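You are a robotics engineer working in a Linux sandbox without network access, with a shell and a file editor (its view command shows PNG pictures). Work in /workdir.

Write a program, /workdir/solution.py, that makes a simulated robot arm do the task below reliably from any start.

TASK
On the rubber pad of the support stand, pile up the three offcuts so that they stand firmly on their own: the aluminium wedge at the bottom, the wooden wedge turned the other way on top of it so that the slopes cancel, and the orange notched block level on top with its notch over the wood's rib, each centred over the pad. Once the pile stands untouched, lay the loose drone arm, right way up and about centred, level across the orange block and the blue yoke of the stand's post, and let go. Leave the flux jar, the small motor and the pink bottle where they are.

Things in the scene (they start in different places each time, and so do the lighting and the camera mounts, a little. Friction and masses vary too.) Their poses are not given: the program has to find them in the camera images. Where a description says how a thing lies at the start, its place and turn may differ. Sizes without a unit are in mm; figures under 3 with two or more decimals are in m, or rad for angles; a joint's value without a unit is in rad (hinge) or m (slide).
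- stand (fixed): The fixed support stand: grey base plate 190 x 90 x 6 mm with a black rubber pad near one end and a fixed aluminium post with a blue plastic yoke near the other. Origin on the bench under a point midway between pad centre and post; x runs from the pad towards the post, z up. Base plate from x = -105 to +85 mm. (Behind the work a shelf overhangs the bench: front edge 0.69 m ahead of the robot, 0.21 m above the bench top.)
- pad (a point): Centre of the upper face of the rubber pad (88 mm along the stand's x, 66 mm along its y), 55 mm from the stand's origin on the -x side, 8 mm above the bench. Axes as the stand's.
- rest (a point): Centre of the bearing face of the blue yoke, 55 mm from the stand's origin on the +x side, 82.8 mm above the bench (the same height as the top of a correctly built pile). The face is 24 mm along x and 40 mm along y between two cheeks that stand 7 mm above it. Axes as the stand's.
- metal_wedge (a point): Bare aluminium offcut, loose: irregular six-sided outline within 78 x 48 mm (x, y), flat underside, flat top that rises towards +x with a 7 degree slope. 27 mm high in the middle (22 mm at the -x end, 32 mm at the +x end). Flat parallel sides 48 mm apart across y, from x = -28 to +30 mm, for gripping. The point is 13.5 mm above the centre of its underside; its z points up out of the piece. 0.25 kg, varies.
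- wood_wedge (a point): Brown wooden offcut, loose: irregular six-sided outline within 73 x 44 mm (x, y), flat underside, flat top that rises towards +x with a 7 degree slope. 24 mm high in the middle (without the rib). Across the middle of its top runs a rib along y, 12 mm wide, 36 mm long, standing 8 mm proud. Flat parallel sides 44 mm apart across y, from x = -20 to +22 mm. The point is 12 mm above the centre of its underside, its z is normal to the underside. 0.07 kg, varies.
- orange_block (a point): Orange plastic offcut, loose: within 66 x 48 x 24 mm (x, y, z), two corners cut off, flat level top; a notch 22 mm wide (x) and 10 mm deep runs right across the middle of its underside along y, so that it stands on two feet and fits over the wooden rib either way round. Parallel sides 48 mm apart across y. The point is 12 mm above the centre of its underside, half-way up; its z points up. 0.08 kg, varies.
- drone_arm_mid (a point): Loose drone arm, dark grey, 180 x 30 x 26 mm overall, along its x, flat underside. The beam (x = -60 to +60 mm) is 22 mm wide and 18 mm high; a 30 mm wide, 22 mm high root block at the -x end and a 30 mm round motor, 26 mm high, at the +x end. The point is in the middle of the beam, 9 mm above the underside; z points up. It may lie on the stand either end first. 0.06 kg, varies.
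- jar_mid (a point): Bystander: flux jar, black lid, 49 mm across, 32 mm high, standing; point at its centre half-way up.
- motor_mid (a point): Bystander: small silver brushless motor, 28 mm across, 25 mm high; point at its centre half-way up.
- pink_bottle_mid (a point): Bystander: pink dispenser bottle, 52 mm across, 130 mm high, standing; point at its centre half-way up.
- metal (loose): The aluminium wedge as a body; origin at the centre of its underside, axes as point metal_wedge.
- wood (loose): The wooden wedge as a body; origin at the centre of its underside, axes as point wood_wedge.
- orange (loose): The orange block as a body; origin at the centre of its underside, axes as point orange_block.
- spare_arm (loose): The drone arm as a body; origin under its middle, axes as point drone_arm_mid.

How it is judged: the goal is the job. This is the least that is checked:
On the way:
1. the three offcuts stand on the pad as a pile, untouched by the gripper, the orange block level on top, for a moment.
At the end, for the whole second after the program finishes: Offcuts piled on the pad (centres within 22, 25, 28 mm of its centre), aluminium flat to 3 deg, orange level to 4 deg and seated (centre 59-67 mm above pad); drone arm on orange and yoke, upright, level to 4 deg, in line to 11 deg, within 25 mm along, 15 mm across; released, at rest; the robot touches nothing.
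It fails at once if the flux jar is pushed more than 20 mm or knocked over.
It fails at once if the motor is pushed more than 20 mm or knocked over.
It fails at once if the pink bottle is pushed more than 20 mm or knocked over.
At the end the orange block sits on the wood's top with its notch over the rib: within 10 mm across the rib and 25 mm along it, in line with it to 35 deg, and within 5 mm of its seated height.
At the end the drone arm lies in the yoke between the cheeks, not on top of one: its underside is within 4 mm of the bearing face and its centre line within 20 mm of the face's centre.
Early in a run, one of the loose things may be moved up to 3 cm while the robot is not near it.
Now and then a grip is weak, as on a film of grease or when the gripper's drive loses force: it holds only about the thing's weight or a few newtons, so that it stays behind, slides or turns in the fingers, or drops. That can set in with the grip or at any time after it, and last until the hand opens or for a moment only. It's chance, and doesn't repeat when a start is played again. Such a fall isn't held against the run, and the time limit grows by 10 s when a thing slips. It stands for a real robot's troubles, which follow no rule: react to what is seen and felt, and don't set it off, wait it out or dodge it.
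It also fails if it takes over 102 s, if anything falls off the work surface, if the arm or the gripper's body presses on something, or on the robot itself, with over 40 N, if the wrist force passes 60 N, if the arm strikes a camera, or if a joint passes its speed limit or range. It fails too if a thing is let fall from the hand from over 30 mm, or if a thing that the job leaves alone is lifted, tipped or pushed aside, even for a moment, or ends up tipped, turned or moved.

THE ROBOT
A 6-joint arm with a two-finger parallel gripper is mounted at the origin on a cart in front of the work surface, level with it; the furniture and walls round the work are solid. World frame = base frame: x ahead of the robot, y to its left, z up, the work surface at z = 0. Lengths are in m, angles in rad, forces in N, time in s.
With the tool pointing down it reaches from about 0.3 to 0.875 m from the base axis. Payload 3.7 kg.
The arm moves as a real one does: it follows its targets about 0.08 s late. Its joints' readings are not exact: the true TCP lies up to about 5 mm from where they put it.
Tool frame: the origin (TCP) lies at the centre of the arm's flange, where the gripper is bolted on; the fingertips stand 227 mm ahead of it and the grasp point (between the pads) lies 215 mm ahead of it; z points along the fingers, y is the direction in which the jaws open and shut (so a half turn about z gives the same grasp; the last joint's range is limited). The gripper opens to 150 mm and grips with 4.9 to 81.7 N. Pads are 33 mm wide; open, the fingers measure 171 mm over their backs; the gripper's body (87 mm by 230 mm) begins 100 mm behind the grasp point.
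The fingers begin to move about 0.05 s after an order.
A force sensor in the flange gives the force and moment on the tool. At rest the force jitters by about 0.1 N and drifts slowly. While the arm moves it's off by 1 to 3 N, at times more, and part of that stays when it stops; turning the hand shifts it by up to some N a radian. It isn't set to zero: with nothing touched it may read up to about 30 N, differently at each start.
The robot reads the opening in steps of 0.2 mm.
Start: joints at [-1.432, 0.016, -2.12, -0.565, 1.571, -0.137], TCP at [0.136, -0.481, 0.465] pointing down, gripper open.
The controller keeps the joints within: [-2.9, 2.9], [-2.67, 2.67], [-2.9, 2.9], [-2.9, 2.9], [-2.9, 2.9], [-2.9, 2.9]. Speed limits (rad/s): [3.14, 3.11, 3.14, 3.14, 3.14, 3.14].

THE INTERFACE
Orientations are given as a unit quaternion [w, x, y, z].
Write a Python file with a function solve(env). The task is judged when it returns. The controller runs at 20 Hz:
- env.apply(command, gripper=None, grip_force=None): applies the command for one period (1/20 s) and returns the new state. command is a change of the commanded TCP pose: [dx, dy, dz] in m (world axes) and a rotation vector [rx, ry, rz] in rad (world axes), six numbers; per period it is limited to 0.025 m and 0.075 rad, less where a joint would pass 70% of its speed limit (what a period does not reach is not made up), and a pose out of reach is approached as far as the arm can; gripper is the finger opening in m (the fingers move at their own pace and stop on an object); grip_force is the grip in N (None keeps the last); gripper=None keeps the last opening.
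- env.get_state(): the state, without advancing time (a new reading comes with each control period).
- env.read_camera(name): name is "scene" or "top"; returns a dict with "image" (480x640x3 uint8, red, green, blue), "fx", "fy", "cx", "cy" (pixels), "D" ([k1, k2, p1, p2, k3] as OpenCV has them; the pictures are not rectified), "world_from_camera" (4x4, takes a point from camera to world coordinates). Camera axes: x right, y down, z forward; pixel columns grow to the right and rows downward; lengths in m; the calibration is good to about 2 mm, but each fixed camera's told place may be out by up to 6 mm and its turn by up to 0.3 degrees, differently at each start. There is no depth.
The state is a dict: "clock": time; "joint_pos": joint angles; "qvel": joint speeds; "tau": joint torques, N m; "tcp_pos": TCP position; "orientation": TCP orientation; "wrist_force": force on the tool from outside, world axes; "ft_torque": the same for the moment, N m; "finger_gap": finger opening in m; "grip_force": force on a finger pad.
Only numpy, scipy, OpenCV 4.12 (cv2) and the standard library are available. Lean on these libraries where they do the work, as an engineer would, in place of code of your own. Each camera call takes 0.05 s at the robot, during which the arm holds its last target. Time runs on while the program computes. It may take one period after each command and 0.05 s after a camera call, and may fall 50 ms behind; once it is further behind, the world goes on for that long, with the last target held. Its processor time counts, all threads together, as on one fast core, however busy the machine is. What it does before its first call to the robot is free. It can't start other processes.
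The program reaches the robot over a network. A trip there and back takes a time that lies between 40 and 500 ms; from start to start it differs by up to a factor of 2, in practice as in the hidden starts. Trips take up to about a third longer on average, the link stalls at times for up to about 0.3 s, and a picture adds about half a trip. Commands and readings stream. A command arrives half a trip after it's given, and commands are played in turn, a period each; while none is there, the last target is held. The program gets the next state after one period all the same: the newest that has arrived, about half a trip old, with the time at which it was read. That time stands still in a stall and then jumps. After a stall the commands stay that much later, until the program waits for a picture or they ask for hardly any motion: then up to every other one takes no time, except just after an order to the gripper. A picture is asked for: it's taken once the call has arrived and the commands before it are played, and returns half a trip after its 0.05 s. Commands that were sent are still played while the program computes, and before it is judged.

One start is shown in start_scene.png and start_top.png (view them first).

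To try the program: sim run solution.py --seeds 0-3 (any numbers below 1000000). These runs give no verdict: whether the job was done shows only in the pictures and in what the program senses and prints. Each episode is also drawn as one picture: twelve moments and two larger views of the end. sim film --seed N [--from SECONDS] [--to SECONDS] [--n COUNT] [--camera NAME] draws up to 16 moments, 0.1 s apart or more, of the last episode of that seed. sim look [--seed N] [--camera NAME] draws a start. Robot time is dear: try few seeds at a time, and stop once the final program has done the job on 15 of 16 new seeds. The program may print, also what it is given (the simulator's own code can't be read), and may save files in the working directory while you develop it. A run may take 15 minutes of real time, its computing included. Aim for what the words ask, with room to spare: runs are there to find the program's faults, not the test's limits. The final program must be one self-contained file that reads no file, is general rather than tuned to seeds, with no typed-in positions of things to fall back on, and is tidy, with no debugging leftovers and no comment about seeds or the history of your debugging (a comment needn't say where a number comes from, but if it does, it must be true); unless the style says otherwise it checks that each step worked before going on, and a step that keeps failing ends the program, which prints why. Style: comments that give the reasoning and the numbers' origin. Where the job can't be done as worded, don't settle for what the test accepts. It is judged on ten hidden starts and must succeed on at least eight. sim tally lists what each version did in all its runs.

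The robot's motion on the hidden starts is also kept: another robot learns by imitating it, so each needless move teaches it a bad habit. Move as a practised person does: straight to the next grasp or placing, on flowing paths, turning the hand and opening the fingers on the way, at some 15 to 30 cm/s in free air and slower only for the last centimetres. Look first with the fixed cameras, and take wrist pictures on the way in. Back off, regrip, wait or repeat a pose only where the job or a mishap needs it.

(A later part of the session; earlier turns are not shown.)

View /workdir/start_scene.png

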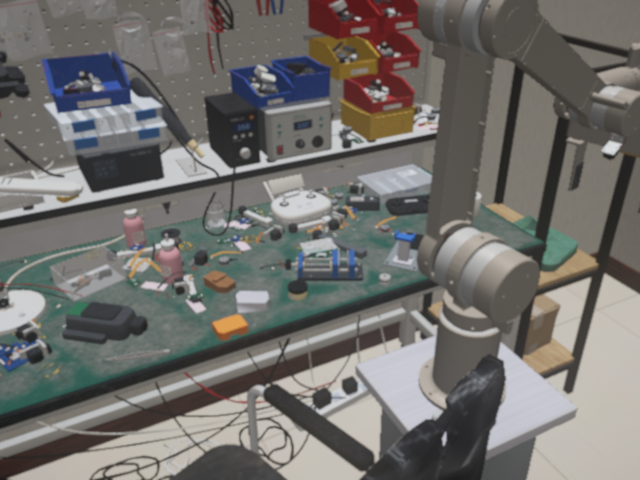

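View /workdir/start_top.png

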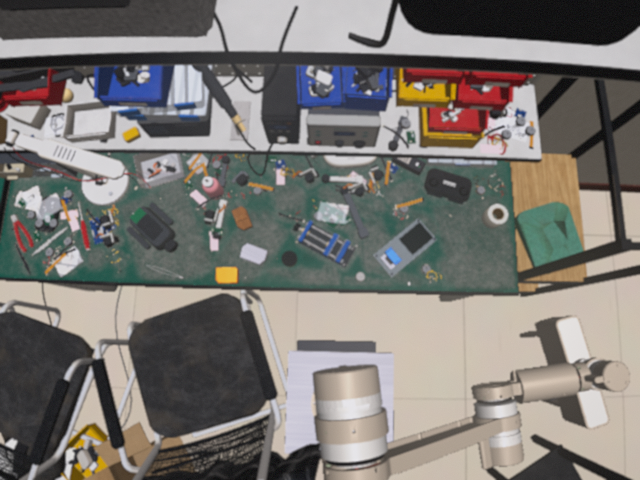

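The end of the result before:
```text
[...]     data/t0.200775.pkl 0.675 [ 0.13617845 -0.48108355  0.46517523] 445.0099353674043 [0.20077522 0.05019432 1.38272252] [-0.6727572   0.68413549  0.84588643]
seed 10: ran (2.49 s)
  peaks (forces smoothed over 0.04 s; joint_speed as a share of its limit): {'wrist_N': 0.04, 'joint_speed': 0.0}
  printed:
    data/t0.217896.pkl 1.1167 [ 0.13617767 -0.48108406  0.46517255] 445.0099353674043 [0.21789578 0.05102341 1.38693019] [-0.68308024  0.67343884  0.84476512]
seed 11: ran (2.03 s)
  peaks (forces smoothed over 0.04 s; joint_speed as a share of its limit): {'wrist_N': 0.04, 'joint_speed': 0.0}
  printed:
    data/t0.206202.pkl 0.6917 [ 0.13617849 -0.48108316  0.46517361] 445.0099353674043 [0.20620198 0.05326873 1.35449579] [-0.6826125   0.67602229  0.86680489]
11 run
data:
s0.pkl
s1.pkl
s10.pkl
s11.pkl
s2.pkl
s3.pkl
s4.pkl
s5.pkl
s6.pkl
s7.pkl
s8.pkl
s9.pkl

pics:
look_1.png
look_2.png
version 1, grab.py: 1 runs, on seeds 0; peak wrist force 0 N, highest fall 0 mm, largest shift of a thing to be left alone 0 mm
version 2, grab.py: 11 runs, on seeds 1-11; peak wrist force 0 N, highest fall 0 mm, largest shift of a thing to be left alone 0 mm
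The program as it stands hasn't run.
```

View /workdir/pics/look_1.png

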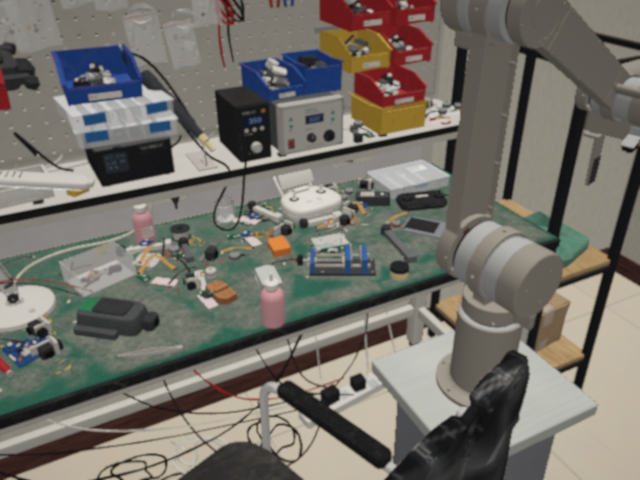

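```bash
cd /workdir; cat > util.py <<'E'
import numpy as np, cv2, pickle
def load(i): return pickle.load(open(f'data/s{i}.pkl','rb'))
def proj(c,P):
    T=c['world_from_camera']; q=(P-T[:3,3])@T[:3,:3]
    x=q[...,0]/q[...,2]; y=q[...,1]/q[...,2]; k=1+c['D'][0]*(x*x+y*y)
    return np.stack([c['fx']*x*k+c['cx'],c['fy']*y*k+c['cy']],-1)
def ortho(c,z=0,x0=.33,x1=.80,y0=-.45,y1=.55,r=.001,img=None):
    X,Y=np.meshgrid(np.arange(x1,x0,-r),np.arange(y1,y0,-r),indexing='ij')
    uv=proj(c,np.stack([X,Y,0*X+z],-1)).astype(np.float32)
    return cv2.remap(c['image'] if img is None else img,uv[...,0],uv[...,1],cv2.INTER_CUBIC)
def save(n,im): cv2.imwrite('pics/'+n+'.png',np.clip(im,0,255).astype(np.uint8)[...,::-1])
E
python3 -c "
from util import *
for k in range(2):
  o=[ortho(load(i)['top'][0],.02) for i in range(6*k,6*k+6)]
  save('o%d'%k,np.vstack([np.hstack(o[i:i+2]) for i in (0,2,4)]))
d=load(0)
save('z',np.vstack([cv2.resize(d['top'][0]['image'][150:300,170:470],None,fx=5,fy=5,interpolation=cv2.INTER_CUBIC),cv2.resize(d['scene'][0]['image'][200:350,150:450],None,fx=5,fy=5,interpolation=cv2.INTER_CUBIC)]))
print((d['top'][0]['image'].astype(float)-d['top'][1]['image']).std())
"
```

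View /workdir/pics/o0.png

View /workdir/pics/o1.png

View /workdir/pics/z.png

```text
1.5119141120549926
```

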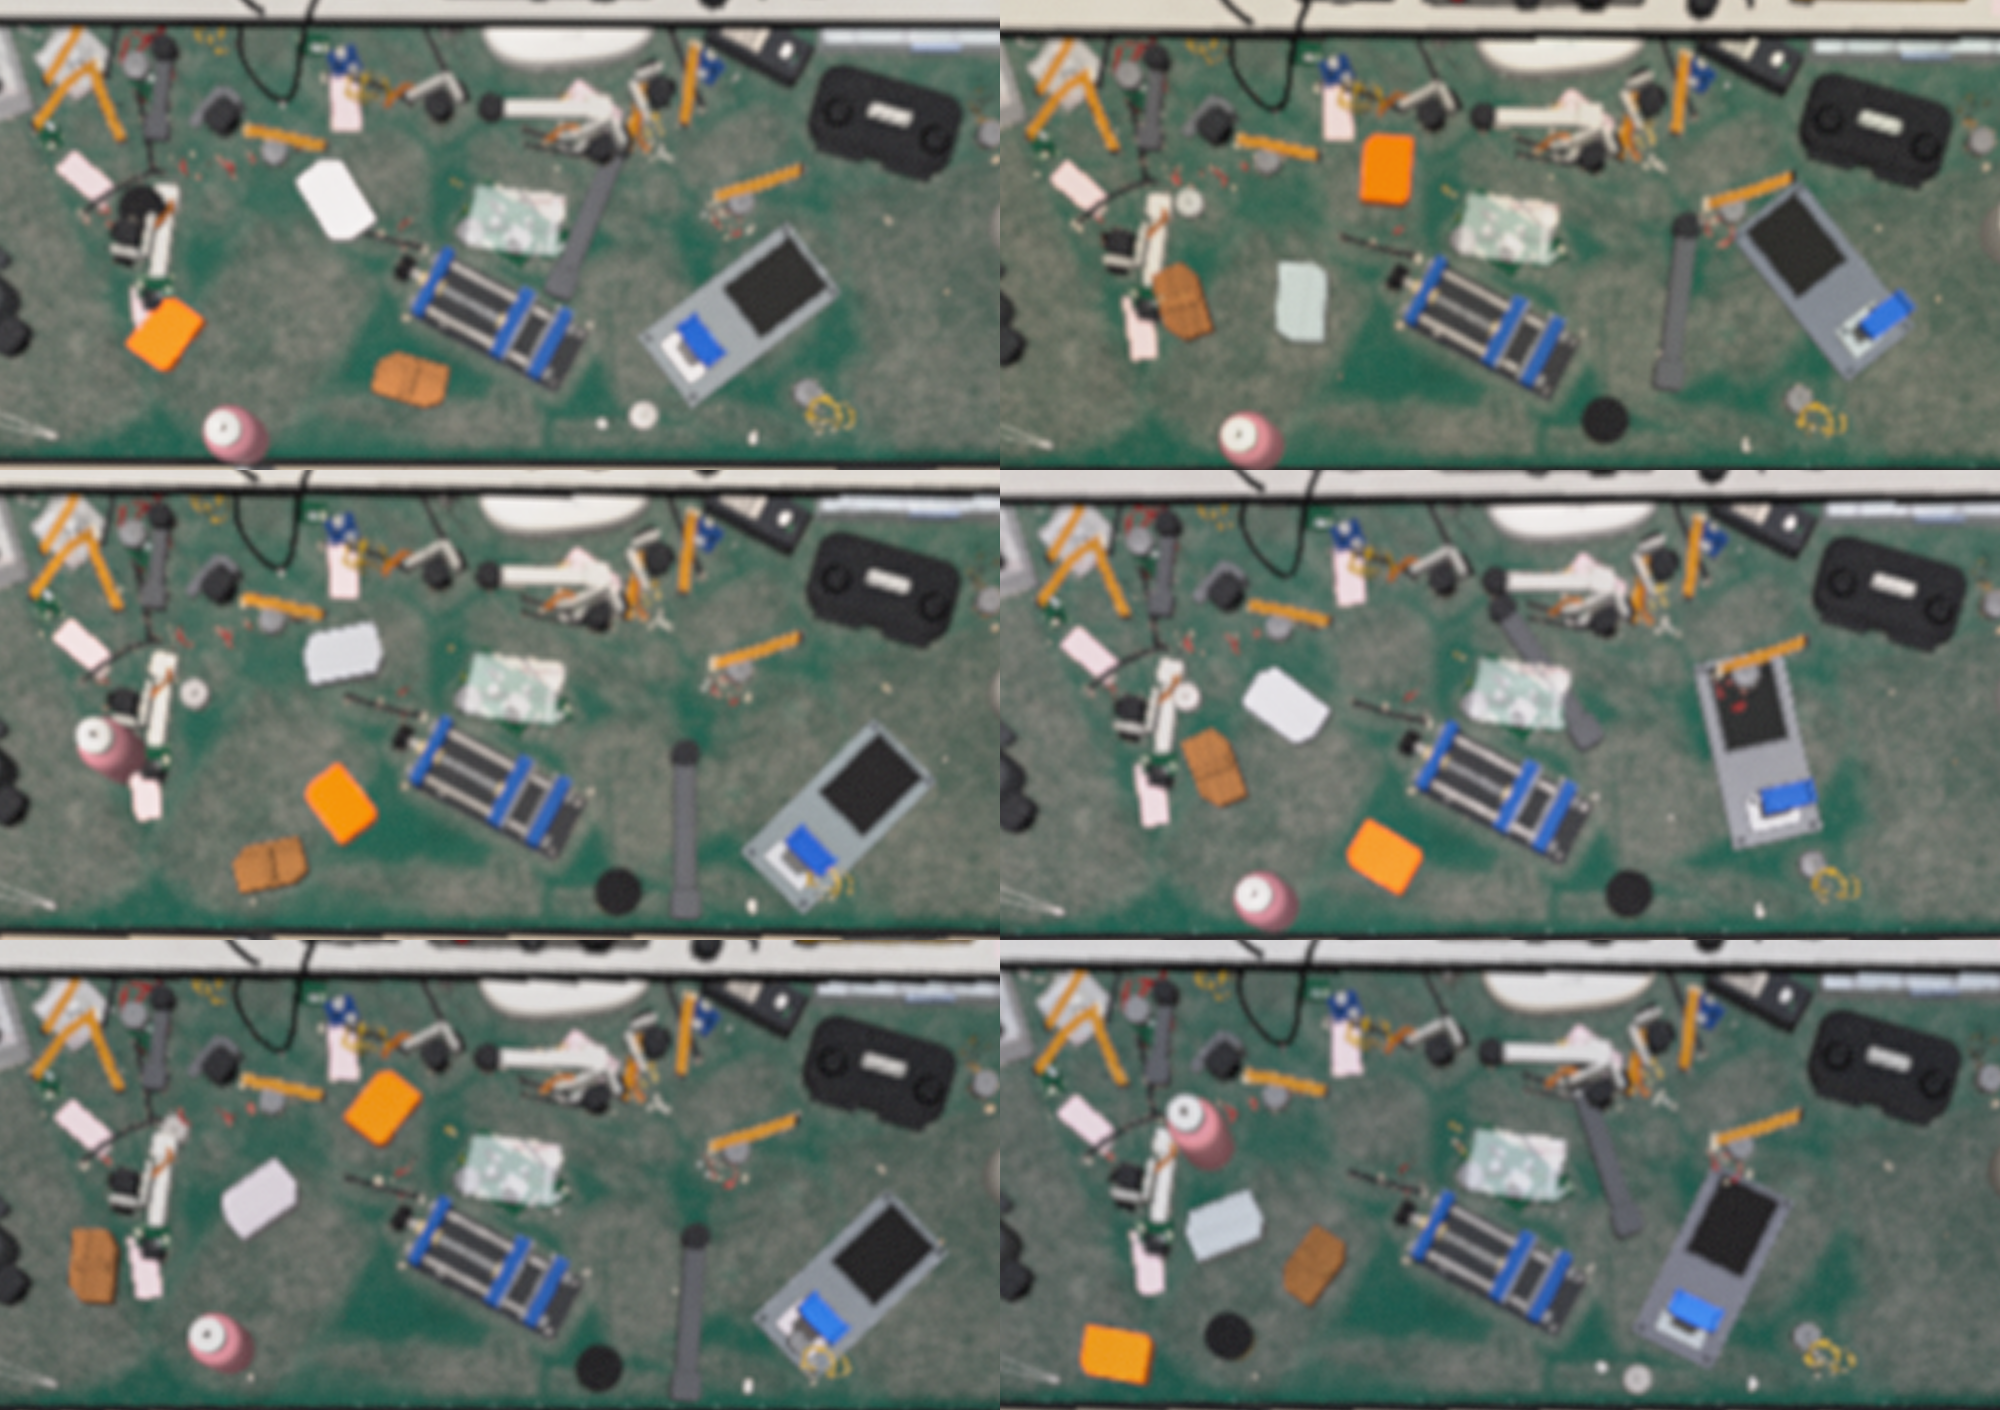

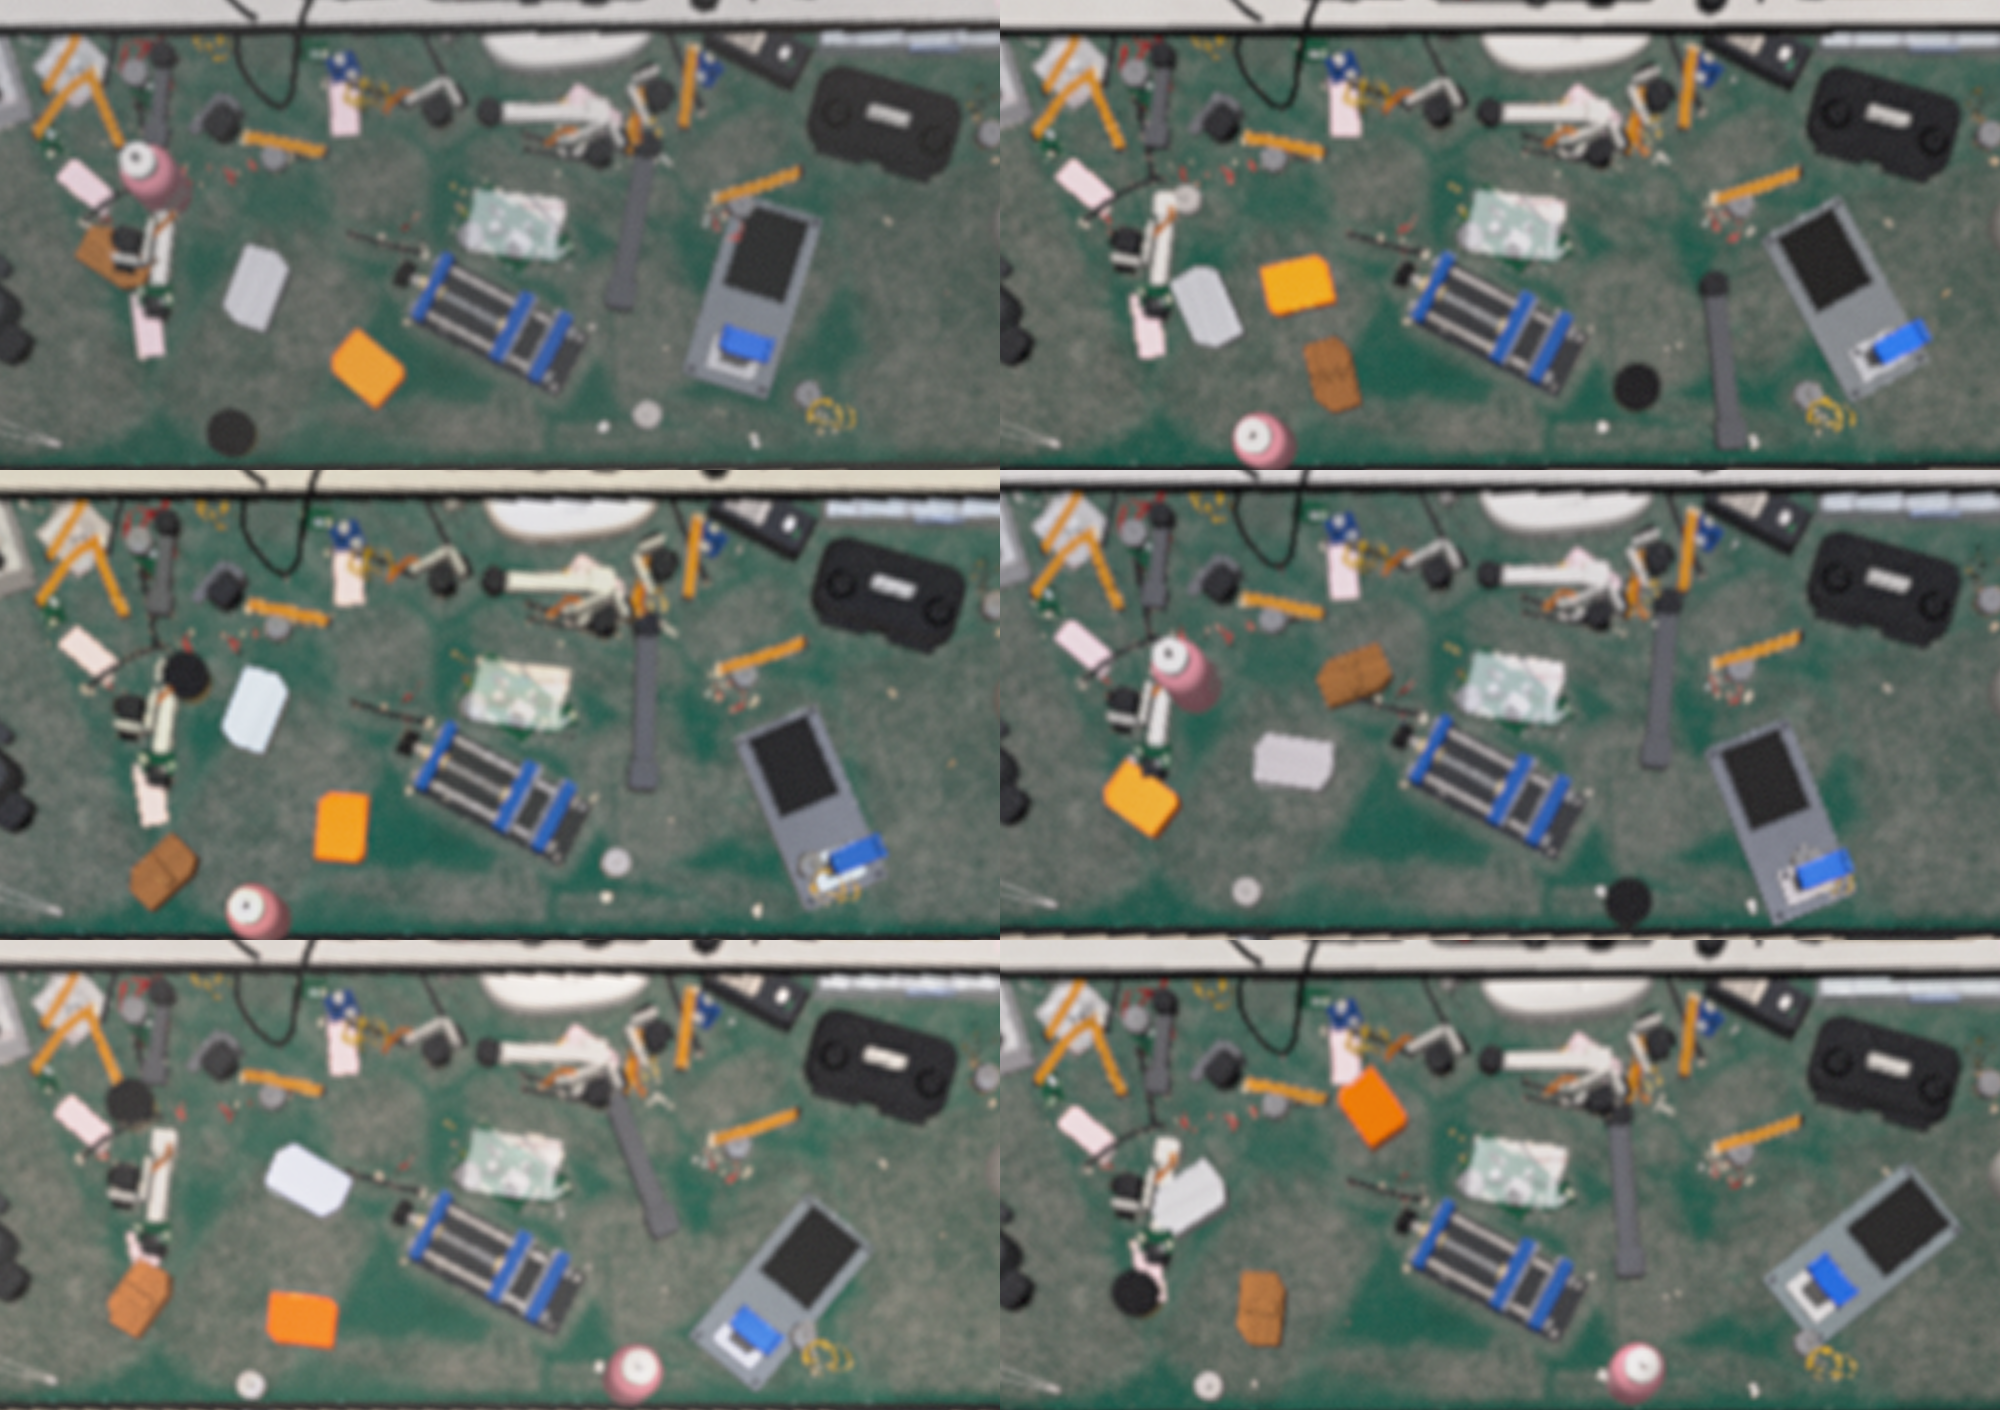

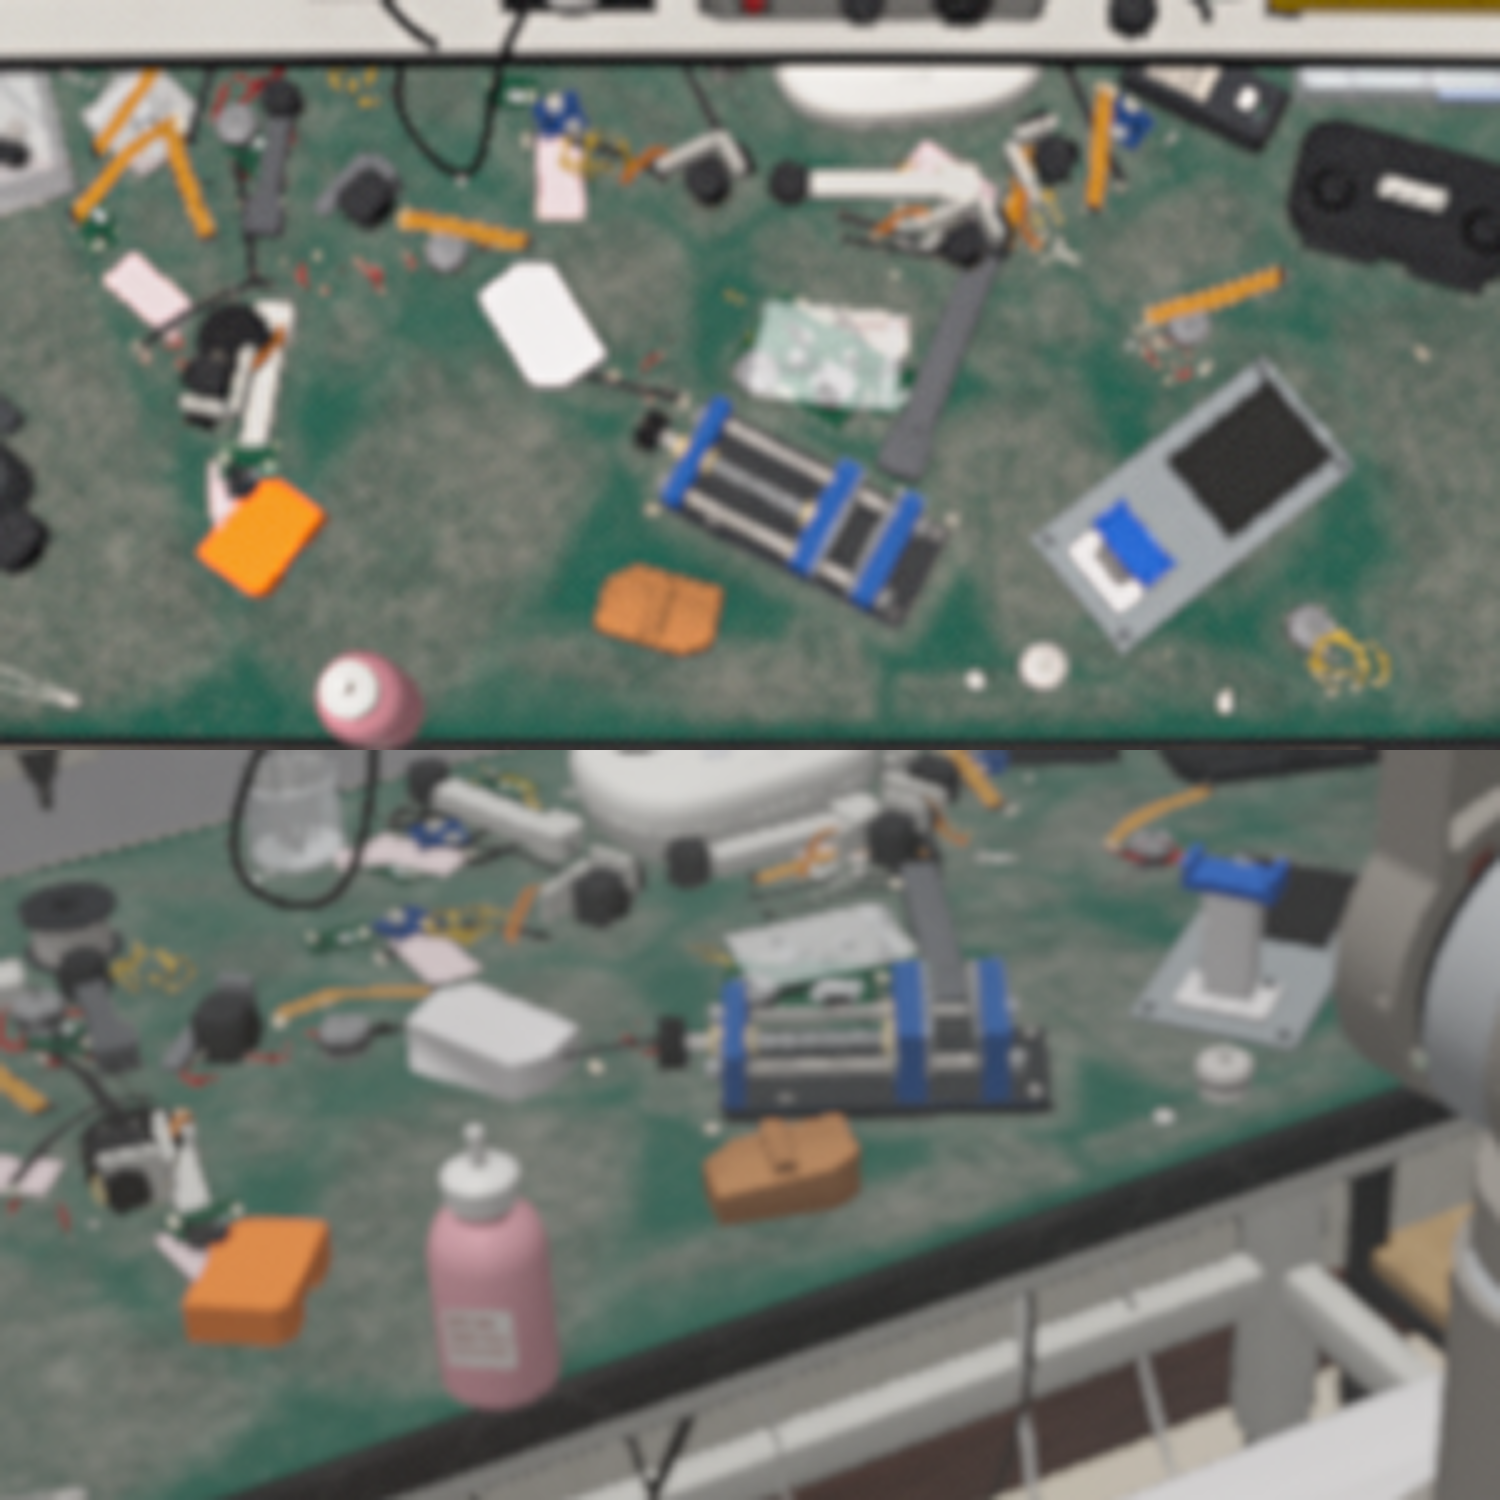

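```bash
cd /workdir; cat > ex1.py <<'E'
import numpy as np, pickle
from scipy.spatial.transform import Rotation as Ro
def solve(env):
    s=env.get_state(); log=[]; shots=[]
    p=s['tcp_pos'].copy(); R=Ro.from_quat(s['orientation'],scalar_first=True)
    def go(p1,yaw,pitch=0,roll=0):
        nonlocal p,R
        R1=Ro.from_euler('z',yaw,degrees=True)*Ro.from_euler('x',np.pi)*Ro.from_euler('yx',[pitch,roll],degrees=True)
        d=np.array(p1)-p; r=(R1*R.inv()).as_rotvec()
        n=int(max(np.linalg.norm(d)/.012,np.linalg.norm(r)/.04,8))
        u=np.diff((1-np.cos(np.linspace(0,np.pi,n+1)))/2)
        for k in list(u)+[0]*8:
            st=env.apply(np.r_[d*k,r*k]); log.append(st)
        p=np.array(p1);R=R1
        a=env.read_camera('top');b=env.read_camera('scene');st=env.apply(np.zeros(6))
        shots.append(dict(top=a,scene=b,state=st)); print(st['clock'],st['joint_pos'].round(2),st['tcp_pos'].round(4),st['wrist_force'].round(2))
    go([.4,-.25,.47],-74)
    go([.5,-.23,.36],-45)
    go([.5,-.23,.36],0)
    go([.5,0,.36],0)
    go([.5,.25,.39],0)
    go([.5,.25,.39],60)
    go([.3,.35,.55],72)
    go([.3,.35,.55],-18)
    go([.3,.35,.55],-18,40)
    go([.4,.2,.55],-18,0,40)
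    go([.4,.2,.55],-18,-30,0)
    go([.35,-.4,.4],-60)
    pickle.dump((log,shots),open('data/ex1.pkl','wb'))
E
sim run ex1.py --seeds 0; python3 -c "
from util import *
log,sh=pickle.load(open('data/ex1.pkl','rb'))
for n in ('top','scene'):
  o=[s[n]['image'] for s in sh]
  save('e'+n,np.vstack([np.hstack(o[i:i+3]) for i in (0,3,6,9)]))
"; ls pics
```

View /workdir/pics/etop.png

View /workdir/pics/escene.png

```text
seed 0: ran (27.47 s)
  peaks (forces smoothed over 0.04 s; joint_speed as a share of its limit): {'wrist_N': 3.72, 'joint_speed': 0.7}
  printed:
    2.325 [-0.7  -0.06 -2.18 -0.55  1.57  0.59] [ 0.3999 -0.2501  0.4702] [ 2.56  4.66 -7.94]
    3.8333 [-0.56  0.33 -2.16 -0.91  1.57  0.23] [ 0.4998 -0.2301  0.3608] [-0.53  3.87 -7.23]
    5.6833 [-0.56  0.33 -2.16 -0.91  1.57 -0.56] [ 0.5    -0.23    0.3603] [-2.9   1.69 -7.35]
    7.525 [-0.14  0.24 -2.3  -0.97  1.57 -0.14] [ 4.998e-01 -3.000e-04  3.600e-01] [-2.83  2.05 -7.64]
    9.45 [ 0.34  0.28 -2.09 -0.8   1.57  0.34] [0.5002 0.2496 0.3903] [-2.85  1.64 -7.06]
    11.6333 [ 0.34  0.28 -2.09 -0.8   1.57 -0.71] [0.5001 0.2498 0.3902] [-2.72 -2.72 -7.15]
    13.6417 [ 0.71 -0.18 -2.01 -0.26  1.57 -0.54] [0.3001 0.3499 0.5501] [-2.06 -3.88 -7.31]
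    16.4917 [ 0.71 -0.18 -2.01 -0.26  1.57  1.03] [0.3001 0.3499 0.5502] [-1.53  3.43 -7.43]
    18.25 [ 0.78 -0.07 -2.21 -0.95  0.96  0.97] [0.3    0.35   0.5502] [ -1.19   2.9  -10.21]
    20.3833 [ 0.25 -0.1  -2.28 -1.03  2.14  0.69] [0.3999 0.2    0.5502] [-1.87  3.03 -5.58]
    22.4417 [ 0.28 -0.14 -1.72  0.44  1.85  0.53] [0.4    0.2    0.5502] [-1.1   3.56 -5.17]
    26.0667 [-0.98  0.2  -2.16 -0.79  1.57  0.07] [ 0.35   -0.4     0.4003] [ 1.38  4.56 -6.17]
seed 0 drawn, picture: /workdir/pics/film_13_0.png
1 run
escene.png
etop.png
film_13_0.png
look_1.png
look_2.png
o0.png
o1.png
z.png
```

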